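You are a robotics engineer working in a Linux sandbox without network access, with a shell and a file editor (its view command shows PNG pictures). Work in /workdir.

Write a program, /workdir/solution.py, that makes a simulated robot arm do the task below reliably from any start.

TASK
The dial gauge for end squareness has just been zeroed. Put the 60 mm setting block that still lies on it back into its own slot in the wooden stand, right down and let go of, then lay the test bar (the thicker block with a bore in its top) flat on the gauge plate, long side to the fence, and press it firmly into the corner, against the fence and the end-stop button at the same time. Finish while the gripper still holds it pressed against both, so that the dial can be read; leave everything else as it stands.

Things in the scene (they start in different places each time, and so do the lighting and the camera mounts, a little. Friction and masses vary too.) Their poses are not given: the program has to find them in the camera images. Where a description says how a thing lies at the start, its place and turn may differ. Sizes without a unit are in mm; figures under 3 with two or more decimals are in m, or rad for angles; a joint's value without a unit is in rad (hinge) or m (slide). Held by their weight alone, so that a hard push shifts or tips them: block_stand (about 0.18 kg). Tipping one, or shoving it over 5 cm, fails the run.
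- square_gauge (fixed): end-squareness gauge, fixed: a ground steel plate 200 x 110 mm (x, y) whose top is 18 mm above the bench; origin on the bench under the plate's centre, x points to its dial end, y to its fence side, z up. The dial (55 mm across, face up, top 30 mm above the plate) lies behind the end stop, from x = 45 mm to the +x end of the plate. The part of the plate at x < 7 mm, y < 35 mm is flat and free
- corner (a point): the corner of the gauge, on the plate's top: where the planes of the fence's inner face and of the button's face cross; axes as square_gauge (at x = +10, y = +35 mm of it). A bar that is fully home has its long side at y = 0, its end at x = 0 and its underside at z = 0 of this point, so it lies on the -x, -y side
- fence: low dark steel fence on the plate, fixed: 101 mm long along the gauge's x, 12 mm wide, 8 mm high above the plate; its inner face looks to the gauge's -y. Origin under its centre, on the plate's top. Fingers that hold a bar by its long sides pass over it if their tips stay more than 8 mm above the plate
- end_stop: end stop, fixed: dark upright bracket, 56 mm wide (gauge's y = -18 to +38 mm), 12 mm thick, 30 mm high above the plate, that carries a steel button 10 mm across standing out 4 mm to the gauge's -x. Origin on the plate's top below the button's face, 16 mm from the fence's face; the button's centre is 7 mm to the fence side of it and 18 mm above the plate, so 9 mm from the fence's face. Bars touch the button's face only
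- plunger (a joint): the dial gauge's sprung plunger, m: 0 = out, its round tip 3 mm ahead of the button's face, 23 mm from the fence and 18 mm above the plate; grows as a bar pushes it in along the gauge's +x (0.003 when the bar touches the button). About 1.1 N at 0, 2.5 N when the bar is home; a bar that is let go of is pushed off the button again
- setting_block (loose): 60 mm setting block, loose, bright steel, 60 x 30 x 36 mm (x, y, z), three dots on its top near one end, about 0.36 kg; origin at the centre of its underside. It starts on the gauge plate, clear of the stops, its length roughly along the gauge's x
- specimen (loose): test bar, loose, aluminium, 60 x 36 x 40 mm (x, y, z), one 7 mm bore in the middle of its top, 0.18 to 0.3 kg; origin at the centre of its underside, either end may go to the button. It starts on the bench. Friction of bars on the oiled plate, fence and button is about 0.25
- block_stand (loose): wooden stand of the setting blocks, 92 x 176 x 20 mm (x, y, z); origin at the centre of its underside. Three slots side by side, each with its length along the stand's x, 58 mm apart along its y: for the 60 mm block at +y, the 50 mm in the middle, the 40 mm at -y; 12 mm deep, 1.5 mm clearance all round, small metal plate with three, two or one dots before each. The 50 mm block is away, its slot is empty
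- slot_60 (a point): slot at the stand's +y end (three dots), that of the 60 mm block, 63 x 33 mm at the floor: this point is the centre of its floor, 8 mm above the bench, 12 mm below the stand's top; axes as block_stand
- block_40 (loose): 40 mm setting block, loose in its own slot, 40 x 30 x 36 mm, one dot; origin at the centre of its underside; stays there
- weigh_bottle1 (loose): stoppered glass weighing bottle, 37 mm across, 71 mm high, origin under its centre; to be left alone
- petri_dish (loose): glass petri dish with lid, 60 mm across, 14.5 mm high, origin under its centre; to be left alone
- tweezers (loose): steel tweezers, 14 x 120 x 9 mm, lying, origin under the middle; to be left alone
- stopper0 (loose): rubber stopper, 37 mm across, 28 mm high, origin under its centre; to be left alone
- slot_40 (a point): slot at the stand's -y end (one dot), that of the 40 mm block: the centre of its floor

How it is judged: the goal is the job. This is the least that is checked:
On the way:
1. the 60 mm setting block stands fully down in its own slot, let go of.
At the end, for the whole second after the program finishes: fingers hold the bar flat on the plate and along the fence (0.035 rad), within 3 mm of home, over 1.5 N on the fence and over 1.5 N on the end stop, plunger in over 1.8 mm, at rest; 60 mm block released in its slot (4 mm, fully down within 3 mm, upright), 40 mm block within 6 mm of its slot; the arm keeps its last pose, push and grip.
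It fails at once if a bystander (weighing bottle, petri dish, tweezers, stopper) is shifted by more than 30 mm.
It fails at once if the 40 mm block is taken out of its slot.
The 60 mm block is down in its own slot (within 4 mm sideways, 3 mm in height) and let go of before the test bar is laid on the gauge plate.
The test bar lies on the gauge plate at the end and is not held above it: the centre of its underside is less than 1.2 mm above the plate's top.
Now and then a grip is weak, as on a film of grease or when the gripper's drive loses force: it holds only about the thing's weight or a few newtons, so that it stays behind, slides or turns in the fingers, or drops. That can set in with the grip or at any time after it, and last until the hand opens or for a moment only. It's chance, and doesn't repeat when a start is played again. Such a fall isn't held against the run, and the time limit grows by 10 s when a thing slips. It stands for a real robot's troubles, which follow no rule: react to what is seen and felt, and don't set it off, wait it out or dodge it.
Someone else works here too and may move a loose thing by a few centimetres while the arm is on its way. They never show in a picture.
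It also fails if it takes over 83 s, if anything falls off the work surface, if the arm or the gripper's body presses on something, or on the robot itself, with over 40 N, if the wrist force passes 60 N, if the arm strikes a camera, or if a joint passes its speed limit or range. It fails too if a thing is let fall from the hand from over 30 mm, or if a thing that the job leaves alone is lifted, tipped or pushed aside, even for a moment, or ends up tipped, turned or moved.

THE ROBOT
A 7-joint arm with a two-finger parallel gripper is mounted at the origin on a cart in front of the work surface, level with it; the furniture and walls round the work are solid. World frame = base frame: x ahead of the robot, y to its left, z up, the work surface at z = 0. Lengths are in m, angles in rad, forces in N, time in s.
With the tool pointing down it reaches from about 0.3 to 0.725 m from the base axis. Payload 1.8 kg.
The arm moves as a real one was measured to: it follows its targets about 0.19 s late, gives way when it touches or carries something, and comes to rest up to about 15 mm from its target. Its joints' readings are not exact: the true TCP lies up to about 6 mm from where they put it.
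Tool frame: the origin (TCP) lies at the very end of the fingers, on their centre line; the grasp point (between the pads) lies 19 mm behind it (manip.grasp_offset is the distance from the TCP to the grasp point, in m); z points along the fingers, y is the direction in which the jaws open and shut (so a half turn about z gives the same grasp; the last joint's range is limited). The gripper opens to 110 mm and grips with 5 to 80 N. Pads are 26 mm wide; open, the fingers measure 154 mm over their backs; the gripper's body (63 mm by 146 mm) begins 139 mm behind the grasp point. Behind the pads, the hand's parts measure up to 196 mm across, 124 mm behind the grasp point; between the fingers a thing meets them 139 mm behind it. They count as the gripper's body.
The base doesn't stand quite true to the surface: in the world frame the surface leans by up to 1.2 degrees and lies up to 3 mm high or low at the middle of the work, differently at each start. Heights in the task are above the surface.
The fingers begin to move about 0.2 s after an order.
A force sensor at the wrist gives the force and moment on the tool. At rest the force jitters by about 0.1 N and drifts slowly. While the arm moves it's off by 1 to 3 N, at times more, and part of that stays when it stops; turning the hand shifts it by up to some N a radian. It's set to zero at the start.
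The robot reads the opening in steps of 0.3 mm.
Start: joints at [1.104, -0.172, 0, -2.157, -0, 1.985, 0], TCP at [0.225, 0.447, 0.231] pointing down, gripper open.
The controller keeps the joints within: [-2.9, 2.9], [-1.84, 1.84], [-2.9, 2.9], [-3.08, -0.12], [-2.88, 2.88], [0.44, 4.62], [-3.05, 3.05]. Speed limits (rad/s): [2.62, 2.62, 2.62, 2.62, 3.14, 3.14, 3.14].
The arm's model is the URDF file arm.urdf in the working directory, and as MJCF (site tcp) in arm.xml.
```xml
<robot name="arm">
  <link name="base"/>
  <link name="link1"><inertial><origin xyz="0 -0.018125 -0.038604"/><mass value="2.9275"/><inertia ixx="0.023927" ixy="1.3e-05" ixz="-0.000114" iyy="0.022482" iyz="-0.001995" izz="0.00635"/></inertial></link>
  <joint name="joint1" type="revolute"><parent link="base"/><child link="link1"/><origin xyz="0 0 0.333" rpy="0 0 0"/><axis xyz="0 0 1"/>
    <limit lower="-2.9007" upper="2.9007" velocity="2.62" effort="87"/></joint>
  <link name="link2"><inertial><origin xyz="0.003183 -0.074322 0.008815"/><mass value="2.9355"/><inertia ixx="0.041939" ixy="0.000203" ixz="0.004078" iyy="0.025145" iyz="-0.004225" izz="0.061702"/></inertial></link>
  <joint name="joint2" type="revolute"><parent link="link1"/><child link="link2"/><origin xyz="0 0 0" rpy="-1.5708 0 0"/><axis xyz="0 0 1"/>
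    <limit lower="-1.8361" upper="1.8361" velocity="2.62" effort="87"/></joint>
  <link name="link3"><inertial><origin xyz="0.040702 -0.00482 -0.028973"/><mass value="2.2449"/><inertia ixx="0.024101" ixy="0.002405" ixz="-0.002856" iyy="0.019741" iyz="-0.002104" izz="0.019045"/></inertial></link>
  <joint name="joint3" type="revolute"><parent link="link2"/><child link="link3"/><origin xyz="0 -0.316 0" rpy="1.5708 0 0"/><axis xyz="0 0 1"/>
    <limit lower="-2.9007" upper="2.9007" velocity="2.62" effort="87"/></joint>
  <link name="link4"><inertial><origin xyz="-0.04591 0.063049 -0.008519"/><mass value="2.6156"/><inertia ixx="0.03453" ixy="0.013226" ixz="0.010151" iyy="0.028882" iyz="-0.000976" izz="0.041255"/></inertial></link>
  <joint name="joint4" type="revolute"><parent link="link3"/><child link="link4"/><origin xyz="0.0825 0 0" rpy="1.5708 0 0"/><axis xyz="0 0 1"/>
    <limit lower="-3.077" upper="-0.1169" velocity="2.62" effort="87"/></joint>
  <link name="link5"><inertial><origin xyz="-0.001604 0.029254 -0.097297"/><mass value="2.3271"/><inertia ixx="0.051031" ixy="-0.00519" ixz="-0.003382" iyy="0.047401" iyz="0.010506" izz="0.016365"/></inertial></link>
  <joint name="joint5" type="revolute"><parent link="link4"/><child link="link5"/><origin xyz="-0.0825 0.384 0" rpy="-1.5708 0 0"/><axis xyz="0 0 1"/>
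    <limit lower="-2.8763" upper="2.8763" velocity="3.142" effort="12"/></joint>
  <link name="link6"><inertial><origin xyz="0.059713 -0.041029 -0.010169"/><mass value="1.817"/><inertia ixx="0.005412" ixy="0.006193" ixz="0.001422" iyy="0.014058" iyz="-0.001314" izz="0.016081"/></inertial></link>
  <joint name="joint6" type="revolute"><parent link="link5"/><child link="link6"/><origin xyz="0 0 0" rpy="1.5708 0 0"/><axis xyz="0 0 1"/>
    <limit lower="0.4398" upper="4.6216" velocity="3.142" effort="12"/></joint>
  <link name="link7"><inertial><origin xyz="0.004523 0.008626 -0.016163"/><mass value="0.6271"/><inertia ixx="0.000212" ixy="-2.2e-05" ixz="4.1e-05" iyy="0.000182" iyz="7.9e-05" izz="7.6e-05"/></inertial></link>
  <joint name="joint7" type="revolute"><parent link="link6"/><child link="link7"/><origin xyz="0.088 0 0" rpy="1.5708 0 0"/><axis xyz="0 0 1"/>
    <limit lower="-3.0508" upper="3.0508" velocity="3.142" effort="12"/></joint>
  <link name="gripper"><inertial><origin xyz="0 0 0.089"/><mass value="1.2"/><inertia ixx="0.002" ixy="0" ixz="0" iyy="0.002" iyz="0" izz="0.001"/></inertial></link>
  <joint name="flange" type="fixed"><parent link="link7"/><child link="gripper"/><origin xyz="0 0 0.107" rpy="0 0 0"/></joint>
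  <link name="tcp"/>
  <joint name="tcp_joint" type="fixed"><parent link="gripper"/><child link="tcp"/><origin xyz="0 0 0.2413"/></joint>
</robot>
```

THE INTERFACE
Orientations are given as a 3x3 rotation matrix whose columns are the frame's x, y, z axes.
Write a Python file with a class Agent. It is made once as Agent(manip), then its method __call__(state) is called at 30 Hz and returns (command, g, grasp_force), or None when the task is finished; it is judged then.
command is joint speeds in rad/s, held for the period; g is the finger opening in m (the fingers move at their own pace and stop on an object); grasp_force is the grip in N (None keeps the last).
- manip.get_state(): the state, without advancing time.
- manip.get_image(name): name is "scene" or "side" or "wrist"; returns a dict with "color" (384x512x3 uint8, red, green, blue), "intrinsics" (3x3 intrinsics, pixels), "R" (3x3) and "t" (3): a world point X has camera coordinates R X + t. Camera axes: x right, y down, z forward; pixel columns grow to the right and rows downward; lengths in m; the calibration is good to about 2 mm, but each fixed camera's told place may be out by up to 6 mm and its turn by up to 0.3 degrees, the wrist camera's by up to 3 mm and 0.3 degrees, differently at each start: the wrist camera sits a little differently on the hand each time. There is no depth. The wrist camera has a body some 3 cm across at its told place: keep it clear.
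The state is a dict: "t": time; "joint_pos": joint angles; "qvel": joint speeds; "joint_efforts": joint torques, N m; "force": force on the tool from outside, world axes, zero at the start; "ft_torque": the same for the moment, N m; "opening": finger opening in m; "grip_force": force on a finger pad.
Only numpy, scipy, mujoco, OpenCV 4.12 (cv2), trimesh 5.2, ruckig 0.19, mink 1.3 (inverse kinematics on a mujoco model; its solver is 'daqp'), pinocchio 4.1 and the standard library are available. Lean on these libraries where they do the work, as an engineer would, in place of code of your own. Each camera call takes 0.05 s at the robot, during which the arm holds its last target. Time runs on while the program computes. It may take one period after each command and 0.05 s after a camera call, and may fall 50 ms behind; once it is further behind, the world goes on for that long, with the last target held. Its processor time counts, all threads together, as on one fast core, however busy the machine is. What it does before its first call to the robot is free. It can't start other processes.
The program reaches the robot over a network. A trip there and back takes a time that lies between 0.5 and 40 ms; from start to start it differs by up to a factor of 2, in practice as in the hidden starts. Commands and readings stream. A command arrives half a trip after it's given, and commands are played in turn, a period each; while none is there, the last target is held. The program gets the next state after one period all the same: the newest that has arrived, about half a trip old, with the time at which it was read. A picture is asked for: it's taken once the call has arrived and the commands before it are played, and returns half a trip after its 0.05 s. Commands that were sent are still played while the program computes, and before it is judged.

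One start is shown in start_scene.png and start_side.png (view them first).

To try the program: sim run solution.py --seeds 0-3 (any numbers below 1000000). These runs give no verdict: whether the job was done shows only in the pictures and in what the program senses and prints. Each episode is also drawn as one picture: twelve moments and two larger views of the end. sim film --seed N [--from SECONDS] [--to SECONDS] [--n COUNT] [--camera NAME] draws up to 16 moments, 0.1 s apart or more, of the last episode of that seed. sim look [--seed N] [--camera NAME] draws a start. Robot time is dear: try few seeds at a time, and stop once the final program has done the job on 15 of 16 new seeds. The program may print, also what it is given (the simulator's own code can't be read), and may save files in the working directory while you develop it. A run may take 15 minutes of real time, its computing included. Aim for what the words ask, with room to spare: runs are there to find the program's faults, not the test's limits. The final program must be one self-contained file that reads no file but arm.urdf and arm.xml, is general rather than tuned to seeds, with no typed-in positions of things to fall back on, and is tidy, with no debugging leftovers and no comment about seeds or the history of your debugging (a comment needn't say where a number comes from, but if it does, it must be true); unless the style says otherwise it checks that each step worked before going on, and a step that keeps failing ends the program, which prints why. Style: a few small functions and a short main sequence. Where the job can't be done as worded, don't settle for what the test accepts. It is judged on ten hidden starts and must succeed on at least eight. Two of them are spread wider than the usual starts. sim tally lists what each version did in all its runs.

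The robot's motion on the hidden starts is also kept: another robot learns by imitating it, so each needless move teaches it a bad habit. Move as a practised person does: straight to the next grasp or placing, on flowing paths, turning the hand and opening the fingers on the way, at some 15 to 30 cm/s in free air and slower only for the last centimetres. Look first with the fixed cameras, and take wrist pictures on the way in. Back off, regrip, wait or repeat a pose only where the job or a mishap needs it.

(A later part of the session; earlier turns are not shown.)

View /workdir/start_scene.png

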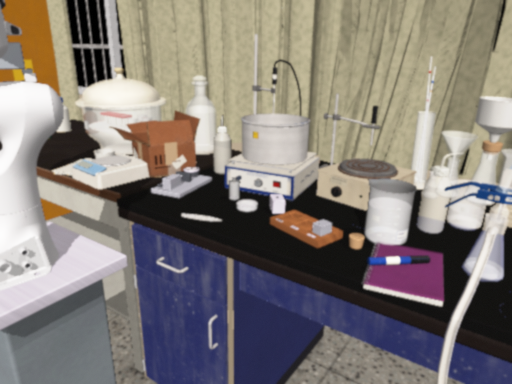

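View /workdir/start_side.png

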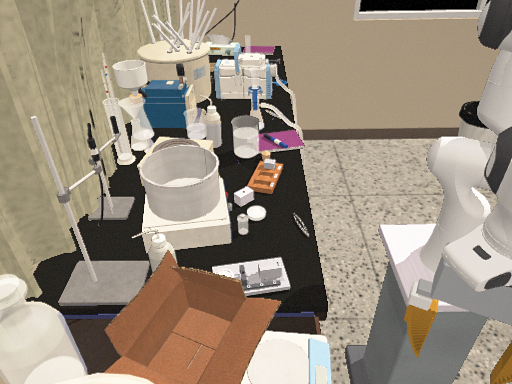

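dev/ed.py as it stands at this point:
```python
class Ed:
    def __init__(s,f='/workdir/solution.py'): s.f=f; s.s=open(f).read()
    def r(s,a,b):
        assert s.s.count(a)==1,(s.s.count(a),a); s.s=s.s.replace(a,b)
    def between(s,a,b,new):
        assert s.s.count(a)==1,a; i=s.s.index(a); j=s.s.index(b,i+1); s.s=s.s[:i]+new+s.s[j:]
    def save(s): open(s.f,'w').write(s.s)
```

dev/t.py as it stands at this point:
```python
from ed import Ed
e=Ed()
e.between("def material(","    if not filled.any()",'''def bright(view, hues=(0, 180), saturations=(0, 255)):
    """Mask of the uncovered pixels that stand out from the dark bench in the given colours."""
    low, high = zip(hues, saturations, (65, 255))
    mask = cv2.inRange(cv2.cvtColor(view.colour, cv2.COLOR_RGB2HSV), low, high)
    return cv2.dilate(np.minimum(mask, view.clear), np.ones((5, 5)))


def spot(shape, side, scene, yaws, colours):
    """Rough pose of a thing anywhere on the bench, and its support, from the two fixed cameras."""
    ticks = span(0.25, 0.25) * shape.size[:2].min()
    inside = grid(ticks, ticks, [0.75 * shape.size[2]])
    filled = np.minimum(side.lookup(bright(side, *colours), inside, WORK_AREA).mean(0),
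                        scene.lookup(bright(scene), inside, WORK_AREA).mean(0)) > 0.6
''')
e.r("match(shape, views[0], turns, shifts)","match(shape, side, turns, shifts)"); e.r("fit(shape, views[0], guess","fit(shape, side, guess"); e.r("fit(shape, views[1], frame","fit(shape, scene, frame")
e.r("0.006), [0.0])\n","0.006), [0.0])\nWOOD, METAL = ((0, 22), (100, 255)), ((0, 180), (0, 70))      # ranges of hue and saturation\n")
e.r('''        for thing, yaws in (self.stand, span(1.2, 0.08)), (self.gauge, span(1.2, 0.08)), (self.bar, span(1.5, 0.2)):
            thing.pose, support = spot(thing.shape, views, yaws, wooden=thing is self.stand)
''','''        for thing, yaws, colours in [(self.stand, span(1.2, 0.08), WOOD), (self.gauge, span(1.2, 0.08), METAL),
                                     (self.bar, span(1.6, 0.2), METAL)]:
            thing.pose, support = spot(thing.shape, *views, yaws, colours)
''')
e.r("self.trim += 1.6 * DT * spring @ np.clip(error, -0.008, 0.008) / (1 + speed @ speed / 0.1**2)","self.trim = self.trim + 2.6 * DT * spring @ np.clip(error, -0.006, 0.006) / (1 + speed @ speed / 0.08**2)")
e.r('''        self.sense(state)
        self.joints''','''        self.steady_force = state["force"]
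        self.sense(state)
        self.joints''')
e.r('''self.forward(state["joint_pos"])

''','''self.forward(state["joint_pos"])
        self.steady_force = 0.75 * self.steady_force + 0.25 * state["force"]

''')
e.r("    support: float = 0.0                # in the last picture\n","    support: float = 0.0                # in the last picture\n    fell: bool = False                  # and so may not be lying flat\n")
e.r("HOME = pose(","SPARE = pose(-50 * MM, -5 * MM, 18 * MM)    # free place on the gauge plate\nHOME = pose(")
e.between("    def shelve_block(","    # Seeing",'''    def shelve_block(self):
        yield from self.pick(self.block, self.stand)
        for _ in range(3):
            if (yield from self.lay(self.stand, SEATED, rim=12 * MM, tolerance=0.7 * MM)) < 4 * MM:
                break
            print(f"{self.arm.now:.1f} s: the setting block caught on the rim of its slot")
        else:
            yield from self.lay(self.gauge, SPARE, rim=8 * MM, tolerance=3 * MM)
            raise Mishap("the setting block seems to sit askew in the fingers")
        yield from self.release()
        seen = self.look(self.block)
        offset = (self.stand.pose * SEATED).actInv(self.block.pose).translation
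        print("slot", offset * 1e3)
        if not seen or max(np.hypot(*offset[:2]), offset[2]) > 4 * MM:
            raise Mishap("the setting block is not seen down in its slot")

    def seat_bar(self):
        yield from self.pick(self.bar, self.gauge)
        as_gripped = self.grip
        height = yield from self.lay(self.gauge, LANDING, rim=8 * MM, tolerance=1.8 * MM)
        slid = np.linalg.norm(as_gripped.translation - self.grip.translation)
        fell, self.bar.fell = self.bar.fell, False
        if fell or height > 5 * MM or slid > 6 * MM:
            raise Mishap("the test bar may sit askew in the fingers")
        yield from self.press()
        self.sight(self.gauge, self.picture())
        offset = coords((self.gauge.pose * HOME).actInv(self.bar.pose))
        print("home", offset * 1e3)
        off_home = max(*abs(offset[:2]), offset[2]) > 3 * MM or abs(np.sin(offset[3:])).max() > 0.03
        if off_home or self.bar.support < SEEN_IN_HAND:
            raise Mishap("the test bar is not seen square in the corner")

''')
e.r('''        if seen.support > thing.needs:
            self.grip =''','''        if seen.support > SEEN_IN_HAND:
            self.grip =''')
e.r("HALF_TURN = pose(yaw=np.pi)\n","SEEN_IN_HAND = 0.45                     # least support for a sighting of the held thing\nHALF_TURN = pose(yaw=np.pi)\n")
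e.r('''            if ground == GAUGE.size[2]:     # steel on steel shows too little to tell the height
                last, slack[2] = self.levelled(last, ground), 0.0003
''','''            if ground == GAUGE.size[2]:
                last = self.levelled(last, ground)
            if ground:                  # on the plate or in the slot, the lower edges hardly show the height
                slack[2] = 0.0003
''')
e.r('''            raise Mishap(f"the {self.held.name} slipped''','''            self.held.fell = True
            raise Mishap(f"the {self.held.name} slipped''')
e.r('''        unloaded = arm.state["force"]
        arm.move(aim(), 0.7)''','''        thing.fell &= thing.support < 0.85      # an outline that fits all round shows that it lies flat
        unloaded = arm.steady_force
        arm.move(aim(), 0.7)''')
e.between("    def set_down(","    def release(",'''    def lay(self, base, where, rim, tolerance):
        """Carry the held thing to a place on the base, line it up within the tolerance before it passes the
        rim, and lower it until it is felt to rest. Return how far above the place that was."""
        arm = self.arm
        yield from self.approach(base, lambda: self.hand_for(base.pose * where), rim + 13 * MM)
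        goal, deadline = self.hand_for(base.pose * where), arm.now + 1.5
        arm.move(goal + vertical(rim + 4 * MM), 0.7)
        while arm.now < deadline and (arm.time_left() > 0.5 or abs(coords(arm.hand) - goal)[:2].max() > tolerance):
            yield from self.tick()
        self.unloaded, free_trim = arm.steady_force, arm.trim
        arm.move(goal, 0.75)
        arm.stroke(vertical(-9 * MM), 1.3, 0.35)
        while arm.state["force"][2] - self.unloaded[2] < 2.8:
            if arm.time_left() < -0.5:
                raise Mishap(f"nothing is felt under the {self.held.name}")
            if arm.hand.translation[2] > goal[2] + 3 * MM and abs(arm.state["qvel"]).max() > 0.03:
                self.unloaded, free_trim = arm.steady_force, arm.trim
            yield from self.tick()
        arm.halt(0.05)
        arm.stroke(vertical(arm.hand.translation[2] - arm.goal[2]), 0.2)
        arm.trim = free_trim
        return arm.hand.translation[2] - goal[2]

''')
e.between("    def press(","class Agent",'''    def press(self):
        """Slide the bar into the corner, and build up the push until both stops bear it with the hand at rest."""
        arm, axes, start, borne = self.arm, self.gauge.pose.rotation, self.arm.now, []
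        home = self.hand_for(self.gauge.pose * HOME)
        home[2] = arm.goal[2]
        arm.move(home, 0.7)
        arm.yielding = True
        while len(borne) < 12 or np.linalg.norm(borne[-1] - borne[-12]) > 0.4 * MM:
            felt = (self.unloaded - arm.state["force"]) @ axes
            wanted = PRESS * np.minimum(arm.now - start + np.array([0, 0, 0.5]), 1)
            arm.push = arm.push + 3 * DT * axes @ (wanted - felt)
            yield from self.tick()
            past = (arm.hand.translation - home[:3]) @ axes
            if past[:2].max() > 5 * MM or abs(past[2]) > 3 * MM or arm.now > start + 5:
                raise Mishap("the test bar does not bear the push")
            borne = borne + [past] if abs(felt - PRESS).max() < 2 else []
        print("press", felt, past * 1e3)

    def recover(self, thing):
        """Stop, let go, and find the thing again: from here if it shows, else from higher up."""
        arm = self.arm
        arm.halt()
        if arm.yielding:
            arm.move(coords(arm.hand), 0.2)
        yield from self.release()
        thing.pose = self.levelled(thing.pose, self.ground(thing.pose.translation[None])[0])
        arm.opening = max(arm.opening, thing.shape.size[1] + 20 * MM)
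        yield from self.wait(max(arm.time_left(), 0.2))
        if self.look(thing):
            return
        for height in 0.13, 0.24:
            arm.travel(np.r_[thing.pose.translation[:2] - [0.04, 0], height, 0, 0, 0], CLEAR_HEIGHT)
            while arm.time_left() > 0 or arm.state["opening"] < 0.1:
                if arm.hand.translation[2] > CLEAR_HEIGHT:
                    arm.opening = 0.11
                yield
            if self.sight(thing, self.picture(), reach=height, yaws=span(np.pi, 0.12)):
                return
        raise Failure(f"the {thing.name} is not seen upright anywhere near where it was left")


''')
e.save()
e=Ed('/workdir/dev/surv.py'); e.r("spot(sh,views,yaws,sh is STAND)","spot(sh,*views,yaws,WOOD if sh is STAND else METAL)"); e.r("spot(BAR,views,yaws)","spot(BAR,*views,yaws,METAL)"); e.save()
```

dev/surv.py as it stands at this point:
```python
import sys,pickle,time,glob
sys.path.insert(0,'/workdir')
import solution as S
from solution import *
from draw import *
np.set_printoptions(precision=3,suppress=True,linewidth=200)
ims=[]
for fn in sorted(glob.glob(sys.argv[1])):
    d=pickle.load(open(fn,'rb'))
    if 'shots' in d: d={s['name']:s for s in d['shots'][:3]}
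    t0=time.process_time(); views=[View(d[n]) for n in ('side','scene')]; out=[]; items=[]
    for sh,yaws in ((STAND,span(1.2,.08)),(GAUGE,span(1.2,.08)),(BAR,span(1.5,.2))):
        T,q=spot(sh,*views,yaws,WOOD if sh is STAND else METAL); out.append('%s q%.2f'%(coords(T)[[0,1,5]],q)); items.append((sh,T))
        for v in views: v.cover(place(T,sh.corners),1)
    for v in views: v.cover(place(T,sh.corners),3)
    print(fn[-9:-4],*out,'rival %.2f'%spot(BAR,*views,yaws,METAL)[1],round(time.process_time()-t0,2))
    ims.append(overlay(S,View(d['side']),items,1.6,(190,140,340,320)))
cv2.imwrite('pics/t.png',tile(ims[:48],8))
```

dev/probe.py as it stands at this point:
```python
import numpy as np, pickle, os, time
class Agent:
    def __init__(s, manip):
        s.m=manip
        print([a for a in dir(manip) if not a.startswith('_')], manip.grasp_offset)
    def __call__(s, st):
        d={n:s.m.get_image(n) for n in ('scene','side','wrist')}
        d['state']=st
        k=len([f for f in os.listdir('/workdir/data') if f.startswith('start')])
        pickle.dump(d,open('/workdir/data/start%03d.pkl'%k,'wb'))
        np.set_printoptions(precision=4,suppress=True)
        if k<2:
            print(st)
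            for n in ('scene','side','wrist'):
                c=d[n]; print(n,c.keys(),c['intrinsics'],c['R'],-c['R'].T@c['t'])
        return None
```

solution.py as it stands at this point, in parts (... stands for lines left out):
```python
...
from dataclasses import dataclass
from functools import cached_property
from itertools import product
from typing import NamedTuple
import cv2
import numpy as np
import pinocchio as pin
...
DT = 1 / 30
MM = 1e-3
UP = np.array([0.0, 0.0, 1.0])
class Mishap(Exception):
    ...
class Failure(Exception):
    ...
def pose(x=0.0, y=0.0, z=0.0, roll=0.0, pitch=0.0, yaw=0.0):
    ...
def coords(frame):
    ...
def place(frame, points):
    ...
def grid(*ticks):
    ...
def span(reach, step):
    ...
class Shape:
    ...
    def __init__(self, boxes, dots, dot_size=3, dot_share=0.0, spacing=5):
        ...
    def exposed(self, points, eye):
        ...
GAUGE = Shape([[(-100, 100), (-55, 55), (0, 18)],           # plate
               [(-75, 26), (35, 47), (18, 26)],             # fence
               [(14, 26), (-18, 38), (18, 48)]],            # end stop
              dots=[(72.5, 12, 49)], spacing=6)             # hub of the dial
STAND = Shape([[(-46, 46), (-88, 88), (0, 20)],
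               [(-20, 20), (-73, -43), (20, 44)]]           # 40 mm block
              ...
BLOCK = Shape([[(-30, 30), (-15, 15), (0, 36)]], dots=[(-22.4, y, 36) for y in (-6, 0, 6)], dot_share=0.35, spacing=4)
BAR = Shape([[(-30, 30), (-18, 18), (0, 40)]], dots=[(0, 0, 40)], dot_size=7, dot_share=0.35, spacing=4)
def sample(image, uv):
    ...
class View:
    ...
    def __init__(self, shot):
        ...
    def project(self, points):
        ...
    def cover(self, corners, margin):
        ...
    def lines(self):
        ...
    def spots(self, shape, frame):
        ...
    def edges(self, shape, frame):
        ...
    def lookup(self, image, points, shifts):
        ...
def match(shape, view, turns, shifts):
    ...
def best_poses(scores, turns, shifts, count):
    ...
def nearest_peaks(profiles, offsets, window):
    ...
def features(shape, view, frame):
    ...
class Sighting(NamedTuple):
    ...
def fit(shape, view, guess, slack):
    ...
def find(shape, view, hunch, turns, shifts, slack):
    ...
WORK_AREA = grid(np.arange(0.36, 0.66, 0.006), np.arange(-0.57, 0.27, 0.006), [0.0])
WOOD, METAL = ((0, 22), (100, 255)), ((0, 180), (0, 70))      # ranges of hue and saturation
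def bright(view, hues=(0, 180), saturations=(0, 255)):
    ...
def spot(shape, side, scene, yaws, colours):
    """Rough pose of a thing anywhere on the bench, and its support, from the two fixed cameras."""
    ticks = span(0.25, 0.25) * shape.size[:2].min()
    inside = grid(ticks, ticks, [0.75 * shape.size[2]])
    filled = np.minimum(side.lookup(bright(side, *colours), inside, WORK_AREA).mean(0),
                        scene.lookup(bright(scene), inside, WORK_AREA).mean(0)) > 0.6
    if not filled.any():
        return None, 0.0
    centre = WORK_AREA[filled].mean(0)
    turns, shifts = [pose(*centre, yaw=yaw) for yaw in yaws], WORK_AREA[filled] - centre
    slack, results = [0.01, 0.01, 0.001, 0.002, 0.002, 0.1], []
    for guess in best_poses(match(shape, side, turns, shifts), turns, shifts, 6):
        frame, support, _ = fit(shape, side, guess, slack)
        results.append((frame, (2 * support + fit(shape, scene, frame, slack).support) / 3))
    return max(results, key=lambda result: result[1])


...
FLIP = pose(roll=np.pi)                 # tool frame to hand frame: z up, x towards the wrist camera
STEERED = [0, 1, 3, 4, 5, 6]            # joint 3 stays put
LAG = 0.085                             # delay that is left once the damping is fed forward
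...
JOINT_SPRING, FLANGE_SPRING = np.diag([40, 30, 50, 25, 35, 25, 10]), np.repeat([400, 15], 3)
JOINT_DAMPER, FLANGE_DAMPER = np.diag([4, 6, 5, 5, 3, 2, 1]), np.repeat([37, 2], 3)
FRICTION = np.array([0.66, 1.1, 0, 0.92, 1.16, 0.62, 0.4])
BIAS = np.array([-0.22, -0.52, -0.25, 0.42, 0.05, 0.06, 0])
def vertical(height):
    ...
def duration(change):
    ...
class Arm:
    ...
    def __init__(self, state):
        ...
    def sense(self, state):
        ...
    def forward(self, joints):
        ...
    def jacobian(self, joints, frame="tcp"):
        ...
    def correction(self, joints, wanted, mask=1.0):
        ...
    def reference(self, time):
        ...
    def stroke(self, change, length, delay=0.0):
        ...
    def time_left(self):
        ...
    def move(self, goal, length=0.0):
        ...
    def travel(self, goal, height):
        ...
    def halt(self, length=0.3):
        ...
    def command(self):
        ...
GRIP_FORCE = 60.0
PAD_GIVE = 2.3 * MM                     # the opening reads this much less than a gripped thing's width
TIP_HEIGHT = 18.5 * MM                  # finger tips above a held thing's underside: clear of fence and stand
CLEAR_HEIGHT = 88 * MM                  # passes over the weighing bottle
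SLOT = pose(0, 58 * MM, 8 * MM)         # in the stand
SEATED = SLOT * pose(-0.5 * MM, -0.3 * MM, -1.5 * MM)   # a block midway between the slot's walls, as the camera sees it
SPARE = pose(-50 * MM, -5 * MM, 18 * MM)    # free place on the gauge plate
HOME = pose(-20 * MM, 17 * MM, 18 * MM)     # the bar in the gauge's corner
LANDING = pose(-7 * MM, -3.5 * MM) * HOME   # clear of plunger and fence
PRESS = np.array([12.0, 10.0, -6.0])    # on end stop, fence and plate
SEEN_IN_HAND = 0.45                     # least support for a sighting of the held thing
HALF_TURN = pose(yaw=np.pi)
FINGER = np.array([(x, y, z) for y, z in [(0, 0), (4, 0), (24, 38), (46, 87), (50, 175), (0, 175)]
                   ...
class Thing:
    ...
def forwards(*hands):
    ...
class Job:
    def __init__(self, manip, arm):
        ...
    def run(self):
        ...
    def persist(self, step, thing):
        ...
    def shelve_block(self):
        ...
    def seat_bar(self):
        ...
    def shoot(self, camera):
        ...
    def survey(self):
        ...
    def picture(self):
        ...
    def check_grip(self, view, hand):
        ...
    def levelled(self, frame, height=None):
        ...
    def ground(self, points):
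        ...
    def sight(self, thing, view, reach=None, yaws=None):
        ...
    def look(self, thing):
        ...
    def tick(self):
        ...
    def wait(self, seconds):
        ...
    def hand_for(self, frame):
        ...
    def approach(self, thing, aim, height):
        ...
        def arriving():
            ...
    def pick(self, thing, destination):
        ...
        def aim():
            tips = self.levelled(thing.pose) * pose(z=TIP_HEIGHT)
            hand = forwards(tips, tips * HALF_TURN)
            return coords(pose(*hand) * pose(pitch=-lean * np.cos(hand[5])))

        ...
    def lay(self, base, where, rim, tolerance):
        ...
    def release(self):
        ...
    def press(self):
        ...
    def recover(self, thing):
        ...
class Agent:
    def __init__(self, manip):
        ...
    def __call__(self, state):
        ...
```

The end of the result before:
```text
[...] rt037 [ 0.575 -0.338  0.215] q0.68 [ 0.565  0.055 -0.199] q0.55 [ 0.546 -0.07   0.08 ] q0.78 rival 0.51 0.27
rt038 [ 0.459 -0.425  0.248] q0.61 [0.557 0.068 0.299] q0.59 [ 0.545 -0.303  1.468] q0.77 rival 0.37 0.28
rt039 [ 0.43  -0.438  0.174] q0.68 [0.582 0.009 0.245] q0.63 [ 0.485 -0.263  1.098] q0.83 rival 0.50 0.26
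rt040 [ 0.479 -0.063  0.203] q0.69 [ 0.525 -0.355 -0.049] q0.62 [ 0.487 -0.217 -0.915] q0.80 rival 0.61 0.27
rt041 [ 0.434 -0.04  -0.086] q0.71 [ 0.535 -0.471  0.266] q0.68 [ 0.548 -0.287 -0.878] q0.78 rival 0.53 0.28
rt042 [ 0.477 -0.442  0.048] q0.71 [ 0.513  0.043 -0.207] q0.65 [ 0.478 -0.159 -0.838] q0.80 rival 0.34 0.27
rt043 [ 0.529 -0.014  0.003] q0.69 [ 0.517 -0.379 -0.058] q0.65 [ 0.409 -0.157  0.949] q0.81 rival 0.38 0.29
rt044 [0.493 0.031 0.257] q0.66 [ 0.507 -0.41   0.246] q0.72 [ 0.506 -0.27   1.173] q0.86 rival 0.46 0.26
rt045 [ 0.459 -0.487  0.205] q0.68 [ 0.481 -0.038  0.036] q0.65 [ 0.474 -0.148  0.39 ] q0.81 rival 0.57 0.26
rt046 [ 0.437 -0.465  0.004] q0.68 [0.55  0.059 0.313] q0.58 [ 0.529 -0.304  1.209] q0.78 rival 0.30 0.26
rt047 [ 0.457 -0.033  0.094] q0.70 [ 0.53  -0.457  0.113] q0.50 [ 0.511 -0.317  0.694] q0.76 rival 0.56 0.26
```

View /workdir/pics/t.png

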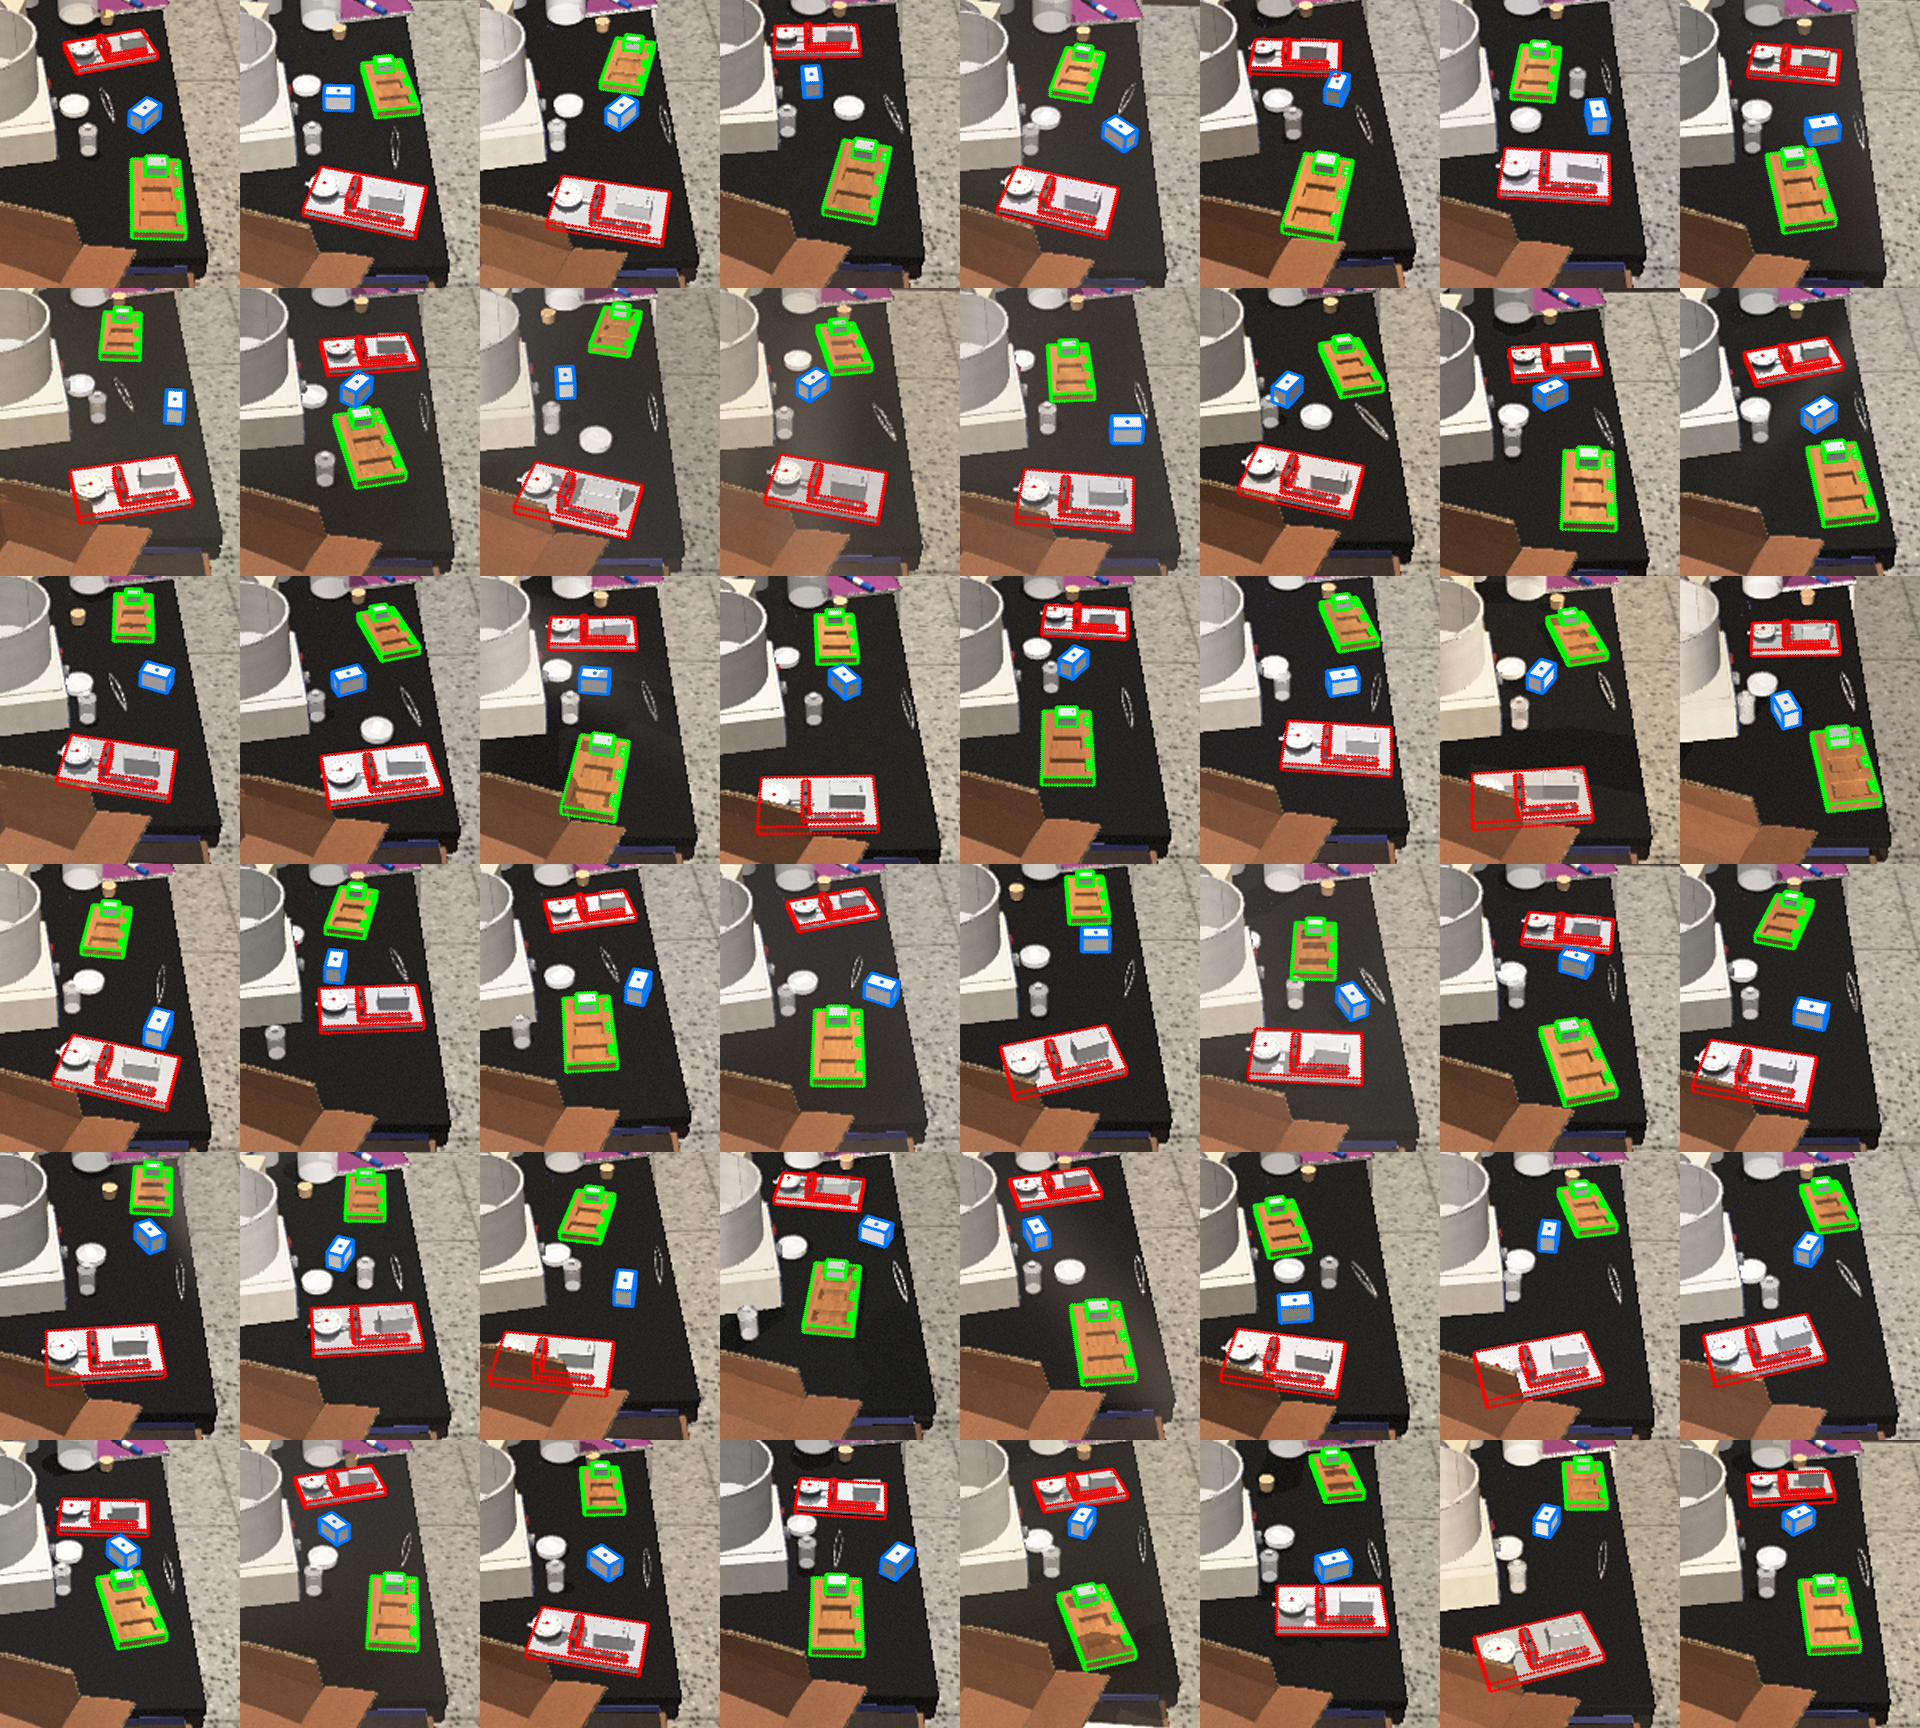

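```bash
cd /workdir; cat > dev/t.py <<'E'
from ed import Ed
e=Ed()
e.between("    slack, results = [","\n\n# ------",'''    slack, results = [0.01, 0.01, 0.001, 0.002, 0.002, 0.1], []
    for view in side, scene:
        for guess in best_poses(match(shape, view, turns, shifts), turns, shifts, 4):
            sharp = fit(shape, side, fit(shape, view, guess, slack).pose, slack)
            results.append((sharp.pose, (2 * sharp.support + fit(shape, scene, sharp.pose, slack).support) / 3))
    return max(results, key=lambda result: result[1])
''')
e.r("(self.gauge, span(1.2, 0.08), METAL)","(self.gauge, span(1.2, 0.08), ())")
e.r("tips = self.levelled(thing.pose) * pose(z=TIP_HEIGHT)","tips = self.levelled(thing.pose) * pose(z=TIP_HEIGHT + 10 * MM * lean)")
e.save()
e=Ed('/workdir/dev/surv.py'); e.r("WOOD if sh is STAND else METAL","WOOD if sh is STAND else METAL if sh is BAR else ()"); e.save()
E
OMP_NUM_THREADS=1 python3 dev/surv.py 'data/start*' > /tmp/a.txt; python3 dev/t.py; OMP_NUM_THREADS=1 python3 dev/surv.py 'data/start*' > /tmp/b.txt
cat > dev/t2.py <<'E'
import sys,pickle,glob,re,subprocess
sys.path.insert(0,'/workdir')
from solution import *
np.set_printoptions(precision=3,suppress=True,linewidth=200)
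A,B=[np.array([[float(x) for x in re.findall(r'-?\d+\.\d*',l)] for l in open(f)]) for f in('/tmp/a.txt','/tmp/b.txt')]
print('max diff',abs(A-B).max(0),'time',B[:,-1].mean(), 'min q',B[:,[3,7,11]].min(0))
for k in range(48):
    if A[k,5]<.04: continue
    d=pickle.load(open('data/start%03d.pkl'%k,'rb')); G=pose(A[k,4],A[k,5],yaw=A[k,6]); o=[]
    for cut in (20,0,-25):
        s=dict(d['side']); s['color']=s['color'].copy(); v=View(s)
        poly=v.project(place(G,np.array([[130,cut-25,18],[-10,cut,18],[-70,70,18],[-70,140,0],[130,140,0]])*MM)); cv2.fillPoly(s['color'],[poly.astype(np.int32)],(125,80,55))
        views=[View(s),View(d['scene'])]
        for v in views: v.cover(place(pose(A[k,0],A[k,1],yaw=A[k,2]),STAND.corners),1)
        T,q=spot(GAUGE,*views,span(1.2,.08),()); o.append('%s %.2f'%(coords(G.actInv(T))[[0,1,5]],q))
    print(k,*o)
E
OMP_NUM_THREADS=1 python3 dev/t2.py
for s in 100 101 102 103 120 121 122 123 124 125 126 127; do f=$(sim look --seed $s --camera side | awk '{print $2}'); python3 - $s $f <<'E'
import sys,cv2,pickle,numpy as np
im=cv2.imread(sys.argv[2])[...,::-1].astype(float)
e=[abs(pickle.load(open('/workdir/data/start%03d.pkl'%k,'rb'))['side']['color']-im).mean() for k in range(48)]; print(sys.argv[1],np.argmin(e),end=' | ')
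E
done
```

```text
max diff [0.001 0.002 0.002 0.07  0.003 0.021 0.038 0.16  0.001 0.001 3.136 0.01  0.15  0.2  ] time 0.3960416666666667 min q [0.54 0.47 0.71]
2 [-0.    -0.001 -0.007] 0.51 [-0.    -0.001 -0.006] 0.45 [ 0.    -0.001 -0.009] 0.40
8 [ 0.    -0.     0.001] 0.50 [ 0.    -0.    -0.001] 0.43 [-0.024 -0.221 -0.193] 0.32
10 [ 0.     0.002 -0.006] 0.48 [ 0.     0.002 -0.006] 0.44 [ 0.001  0.002 -0.007] 0.40
11 [-0.     0.001  0.006] 0.47 [-0.001  0.001  0.007] 0.42 [ 0.164 -0.286  1.6  ] 0.40
12 [-0.     0.001 -0.001] 0.53 [-0.     0.001 -0.002] 0.48 [ 0.006 -0.1   -0.184] 0.31
17 [ 0.    -0.001 -0.   ] 0.49 [-0.    -0.001 -0.   ] 0.44 [ 0.    -0.002  0.005] 0.37
19 [-0.    -0.001  0.   ] 0.50 [-0.001 -0.001 -0.002] 0.44 [ 0.04  -0.39  -1.355] 0.32
22 [ 0.    -0.001  0.   ] 0.53 [ 0.    -0.001  0.001] 0.49 [ 0.    -0.001 -0.   ] 0.46
31 [ 0.    -0.     0.001] 0.49 [ 0.     0.001 -0.   ] 0.44 [ 0.001  0.001 -0.002] 0.40
32 [ 0.    -0.001  0.003] 0.46 [ 0.    -0.001 -0.   ] 0.41 [ 0.004 -0.642  0.032] 0.37
34 [-0.     0.     0.005] 0.45 [-0.001  0.     0.006] 0.42 [-0.    -0.     0.002] 0.37
37 [ 0.    -0.001 -0.001] 0.46 [ 0.001 -0.001 -0.002] 0.41 [-0.001 -0.111 -0.02 ] 0.40
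38 [-0.    -0.    -0.007] 0.49 [-0.    -0.001 -0.007] 0.43 [-0.05  -0.35   0.896] 0.37
42 [-0.     0.001  0.001] 0.47 [-0.     0.    -0.001] 0.42 [-0.     0.    -0.004] 0.38
46 [-0.     0.001 -0.007] 0.49 [-0.     0.001 -0.007] 0.43 [ 0.     0.001 -0.005] 0.40
100 13 | 101 14 | 102 12 | 103 15 | 120 32 | 121 33 | 122 34 | 123 35 | 124 36 | 125 37 | 126 38 | 127 39 |
```

```bash
cd /workdir; diff <(cut -c1-100 /tmp/a.txt) <(cut -c1-100 /tmp/b.txt) | grep -E "047|005|007"; cat > dev/fault.py <<'E'

JOB=[]; _init=Job.__init__
def init(s,*a): _init(s,*a); JOB.append(s)
Job.__init__=init
_Logged=Agent; TRUE_SEATED=SEATED
class Agent(_Logged):
    after=None; fired={}; since={}
    def __call__(s,st):
        global SEATED
        if s.after is not None:
            s.after.append(np.r_[st['force'],coords(s.arm.forward(st['joint_pos']))[:3]*1e3])
            if len(s.after)<34: return np.zeros(7),s.arm.opening,None
            print('hold: force/pos change',np.ptp(s.after,axis=0)); return None
        out=super().__call__(st)
        if out is None:
            if not HOLD: return None
            s.after=[]; return np.zeros(7),s.arm.opening,None
        J=JOB[0]; a=s.arm; v,g,f=out; t=st['t']
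        if J.held: s.since.setdefault(J.held.name,t)
        for name,kind in FAULTS:
            key=(name,kind); mine=J.held is not None and name in J.held.name
            if kind=='rim':
                SEATED=TRUE_SEATED*pose(.003) if mine and t<s.fired.get(key,99) else TRUE_SEATED
                if mine and st['force'][2]>1 and t>s.since[J.held.name]+1: s.fired.setdefault(key,t)
                continue
            if mine and key not in s.fired:
                dt=t-s.since[J.held.name]; d=np.linalg.norm((a.hand.translation-a.goal[:3])[:2])
                if dict(lift=dt>.05,mid=dt>1.0,late=dt>1 and d<.09,low=dt>1 and a.hand.translation[2]<.066,press=a.yielding)[kind]: s.fired[key]=t; s.w=J.held.shape.size[1]; print('inject',key,round(t,2))
            if key in s.fired:
                if kind=='press':
                    if a.opening>0: s.fired[key]=-1
                    elif s.fired[key]>0: f=5
                elif t<s.fired[key]+(.45 if kind=='lift' else .22) and a.opening==0: g=s.w+.003
        return v,g,f
E
cat > dev/inj.sh <<'E'
cd /workdir; f=dev/inj_$1.py; (cat solution.py dev/tail.py; echo "FAULTS=$2; HOLD=${3:-0}"; cat dev/fault.py) > $f; sim run $f --seeds $1; rm $f
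E
sh dev/inj.sh 100 "[('block','lift'),('bar','press')]" 1; sh dev/inj.sh 122 "[('block','mid'),('bar','mid')]" 1;  sh dev/inj.sh 125 "[('block','rim'),('bar','late')]"; sh dev/inj.sh 127 "[('block','low'),('bar','lift')]"
```

```text
< rt005 [ 0.515  0.04  -0.265] q0.66 [ 0.543 -0.378 -0.101] q0.59 [ 0.459 -0.245  1.212] q0.78 rival 0
< rt007 [ 0.501 -0.01   0.193] q0.66 [ 0.51  -0.398 -0.107] q0.56 [ 0.454 -0.16   0.264] q0.82 rival 0
< rt047 [ 0.457 -0.033  0.094] q0.70 [ 0.53  -0.457  0.113] q0.50 [ 0.511 -0.317  0.694] q0.76 rival 0
> rt005 [ 0.515  0.04  -0.266] q0.66 [ 0.543 -0.384 -0.076] q0.56 [ 0.459 -0.245  1.207] q0.78 rival 0
> rt007 [ 0.501 -0.009  0.193] q0.66 [ 0.51  -0.398 -0.106] q0.56 [ 0.454 -0.16   0.258] q0.81 rival 0
> rt047 [ 0.457 -0.032  0.094] q0.71 [ 0.533 -0.478  0.147] q0.66 [ 0.511 -0.317  0.704] q0.76 rival 0
seed 100: ran (26.38 s, 0.73 s of it while the program computed)
  peaks (forces smoothed over 0.04 s; joint_speed as a share of its limit): {'wrist_N': 17.03, 'joint_speed': 0.56}
  printed:
    inject ('block', 'lift') 4.53
    5.3 s: the setting block slipped out of the fingers
    slot [ 0.62 -0.13 -0.14]
    inject ('bar', 'press') 17.03
    18.6 s: the test bar does not bear the push
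    press [12.09  9.99 -5.94] [-0.08  0.64  0.35]
    home [-0.64 -0.67 -1.33  1.9   4.43 -0.59]
    Done: the setting block is in its slot and the test bar is pressed home.
    log 47262
    hold: force/pos change [0.18 0.16 0.19 0.   0.01 0.  ]
seed 100 drawn, picture: /workdir/pics/film_70_100.png
1 run
seed 122: ran (18.12 s, 2.18 s of it while the program computed)
  peaks (forces smoothed over 0.04 s; joint_speed as a share of its limit): {'wrist_N': 9.37, 'joint_speed': 0.43}; upsets: ['specimen was moved 25 mm at 3.3 s']
  printed:
    inject ('block', 'mid') 5.14
    5.6 s: the setting block slipped out of the fingers
    12.5 s: the fingers did not close on the long sides of the setting block
    Stopped: the setting block is not seen upright anywhere near where it was left.
    log 53137
    hold: force/pos change [0.2  0.18 0.23 0.01 0.01 0.  ]
seed 122 drawn, picture: /workdir/pics/film_71_122.png
1 run
seed 125: ran (19.41 s, 1.24 s of it while the program computed)
  peaks (forces smoothed over 0.04 s; joint_speed as a share of its limit): {'wrist_N': 8.61, 'joint_speed': 0.38}; upsets: ['specimen was moved 32 mm at 2.7 s']
  printed:
    4.7 s: the setting block slipped out of the fingers
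    slot [-0.   -0.56 -1.29]
    inject ('bar', 'late') 14.27
    14.8 s: the test bar slipped out of the fingers
    Stopped: the test bar is not seen upright anywhere near where it was left.
    log 32878
seed 125 drawn, picture: /workdir/pics/film_72_125.png
1 run
seed 127: ran (25.02 s, 0.83 s of it while the program computed)
  peaks (forces smoothed over 0.04 s; joint_speed as a share of its limit): {'wrist_N': 16.11, 'joint_speed': 0.55}
  printed:
    inject ('block', 'low') 7.06
    7.4 s: the setting block caught on the rim of its slot
    7.6 s: the setting block slipped out of the fingers
    slot [-0.03  0.05 -0.37]
    inject ('bar', 'lift') 13.43
    14.2 s: the test bar slipped out of the fingers
    press [11.93  9.67 -6.25] [0.22 0.51 0.3 ]
    home [-0.55  0.18 -1.34 -0.56  1.19 -1.56]
    Done: the setting block is in its slot and the test bar is pressed home.
    log 47188
seed 127 drawn, picture: /workdir/pics/film_73_127.png
1 run
```

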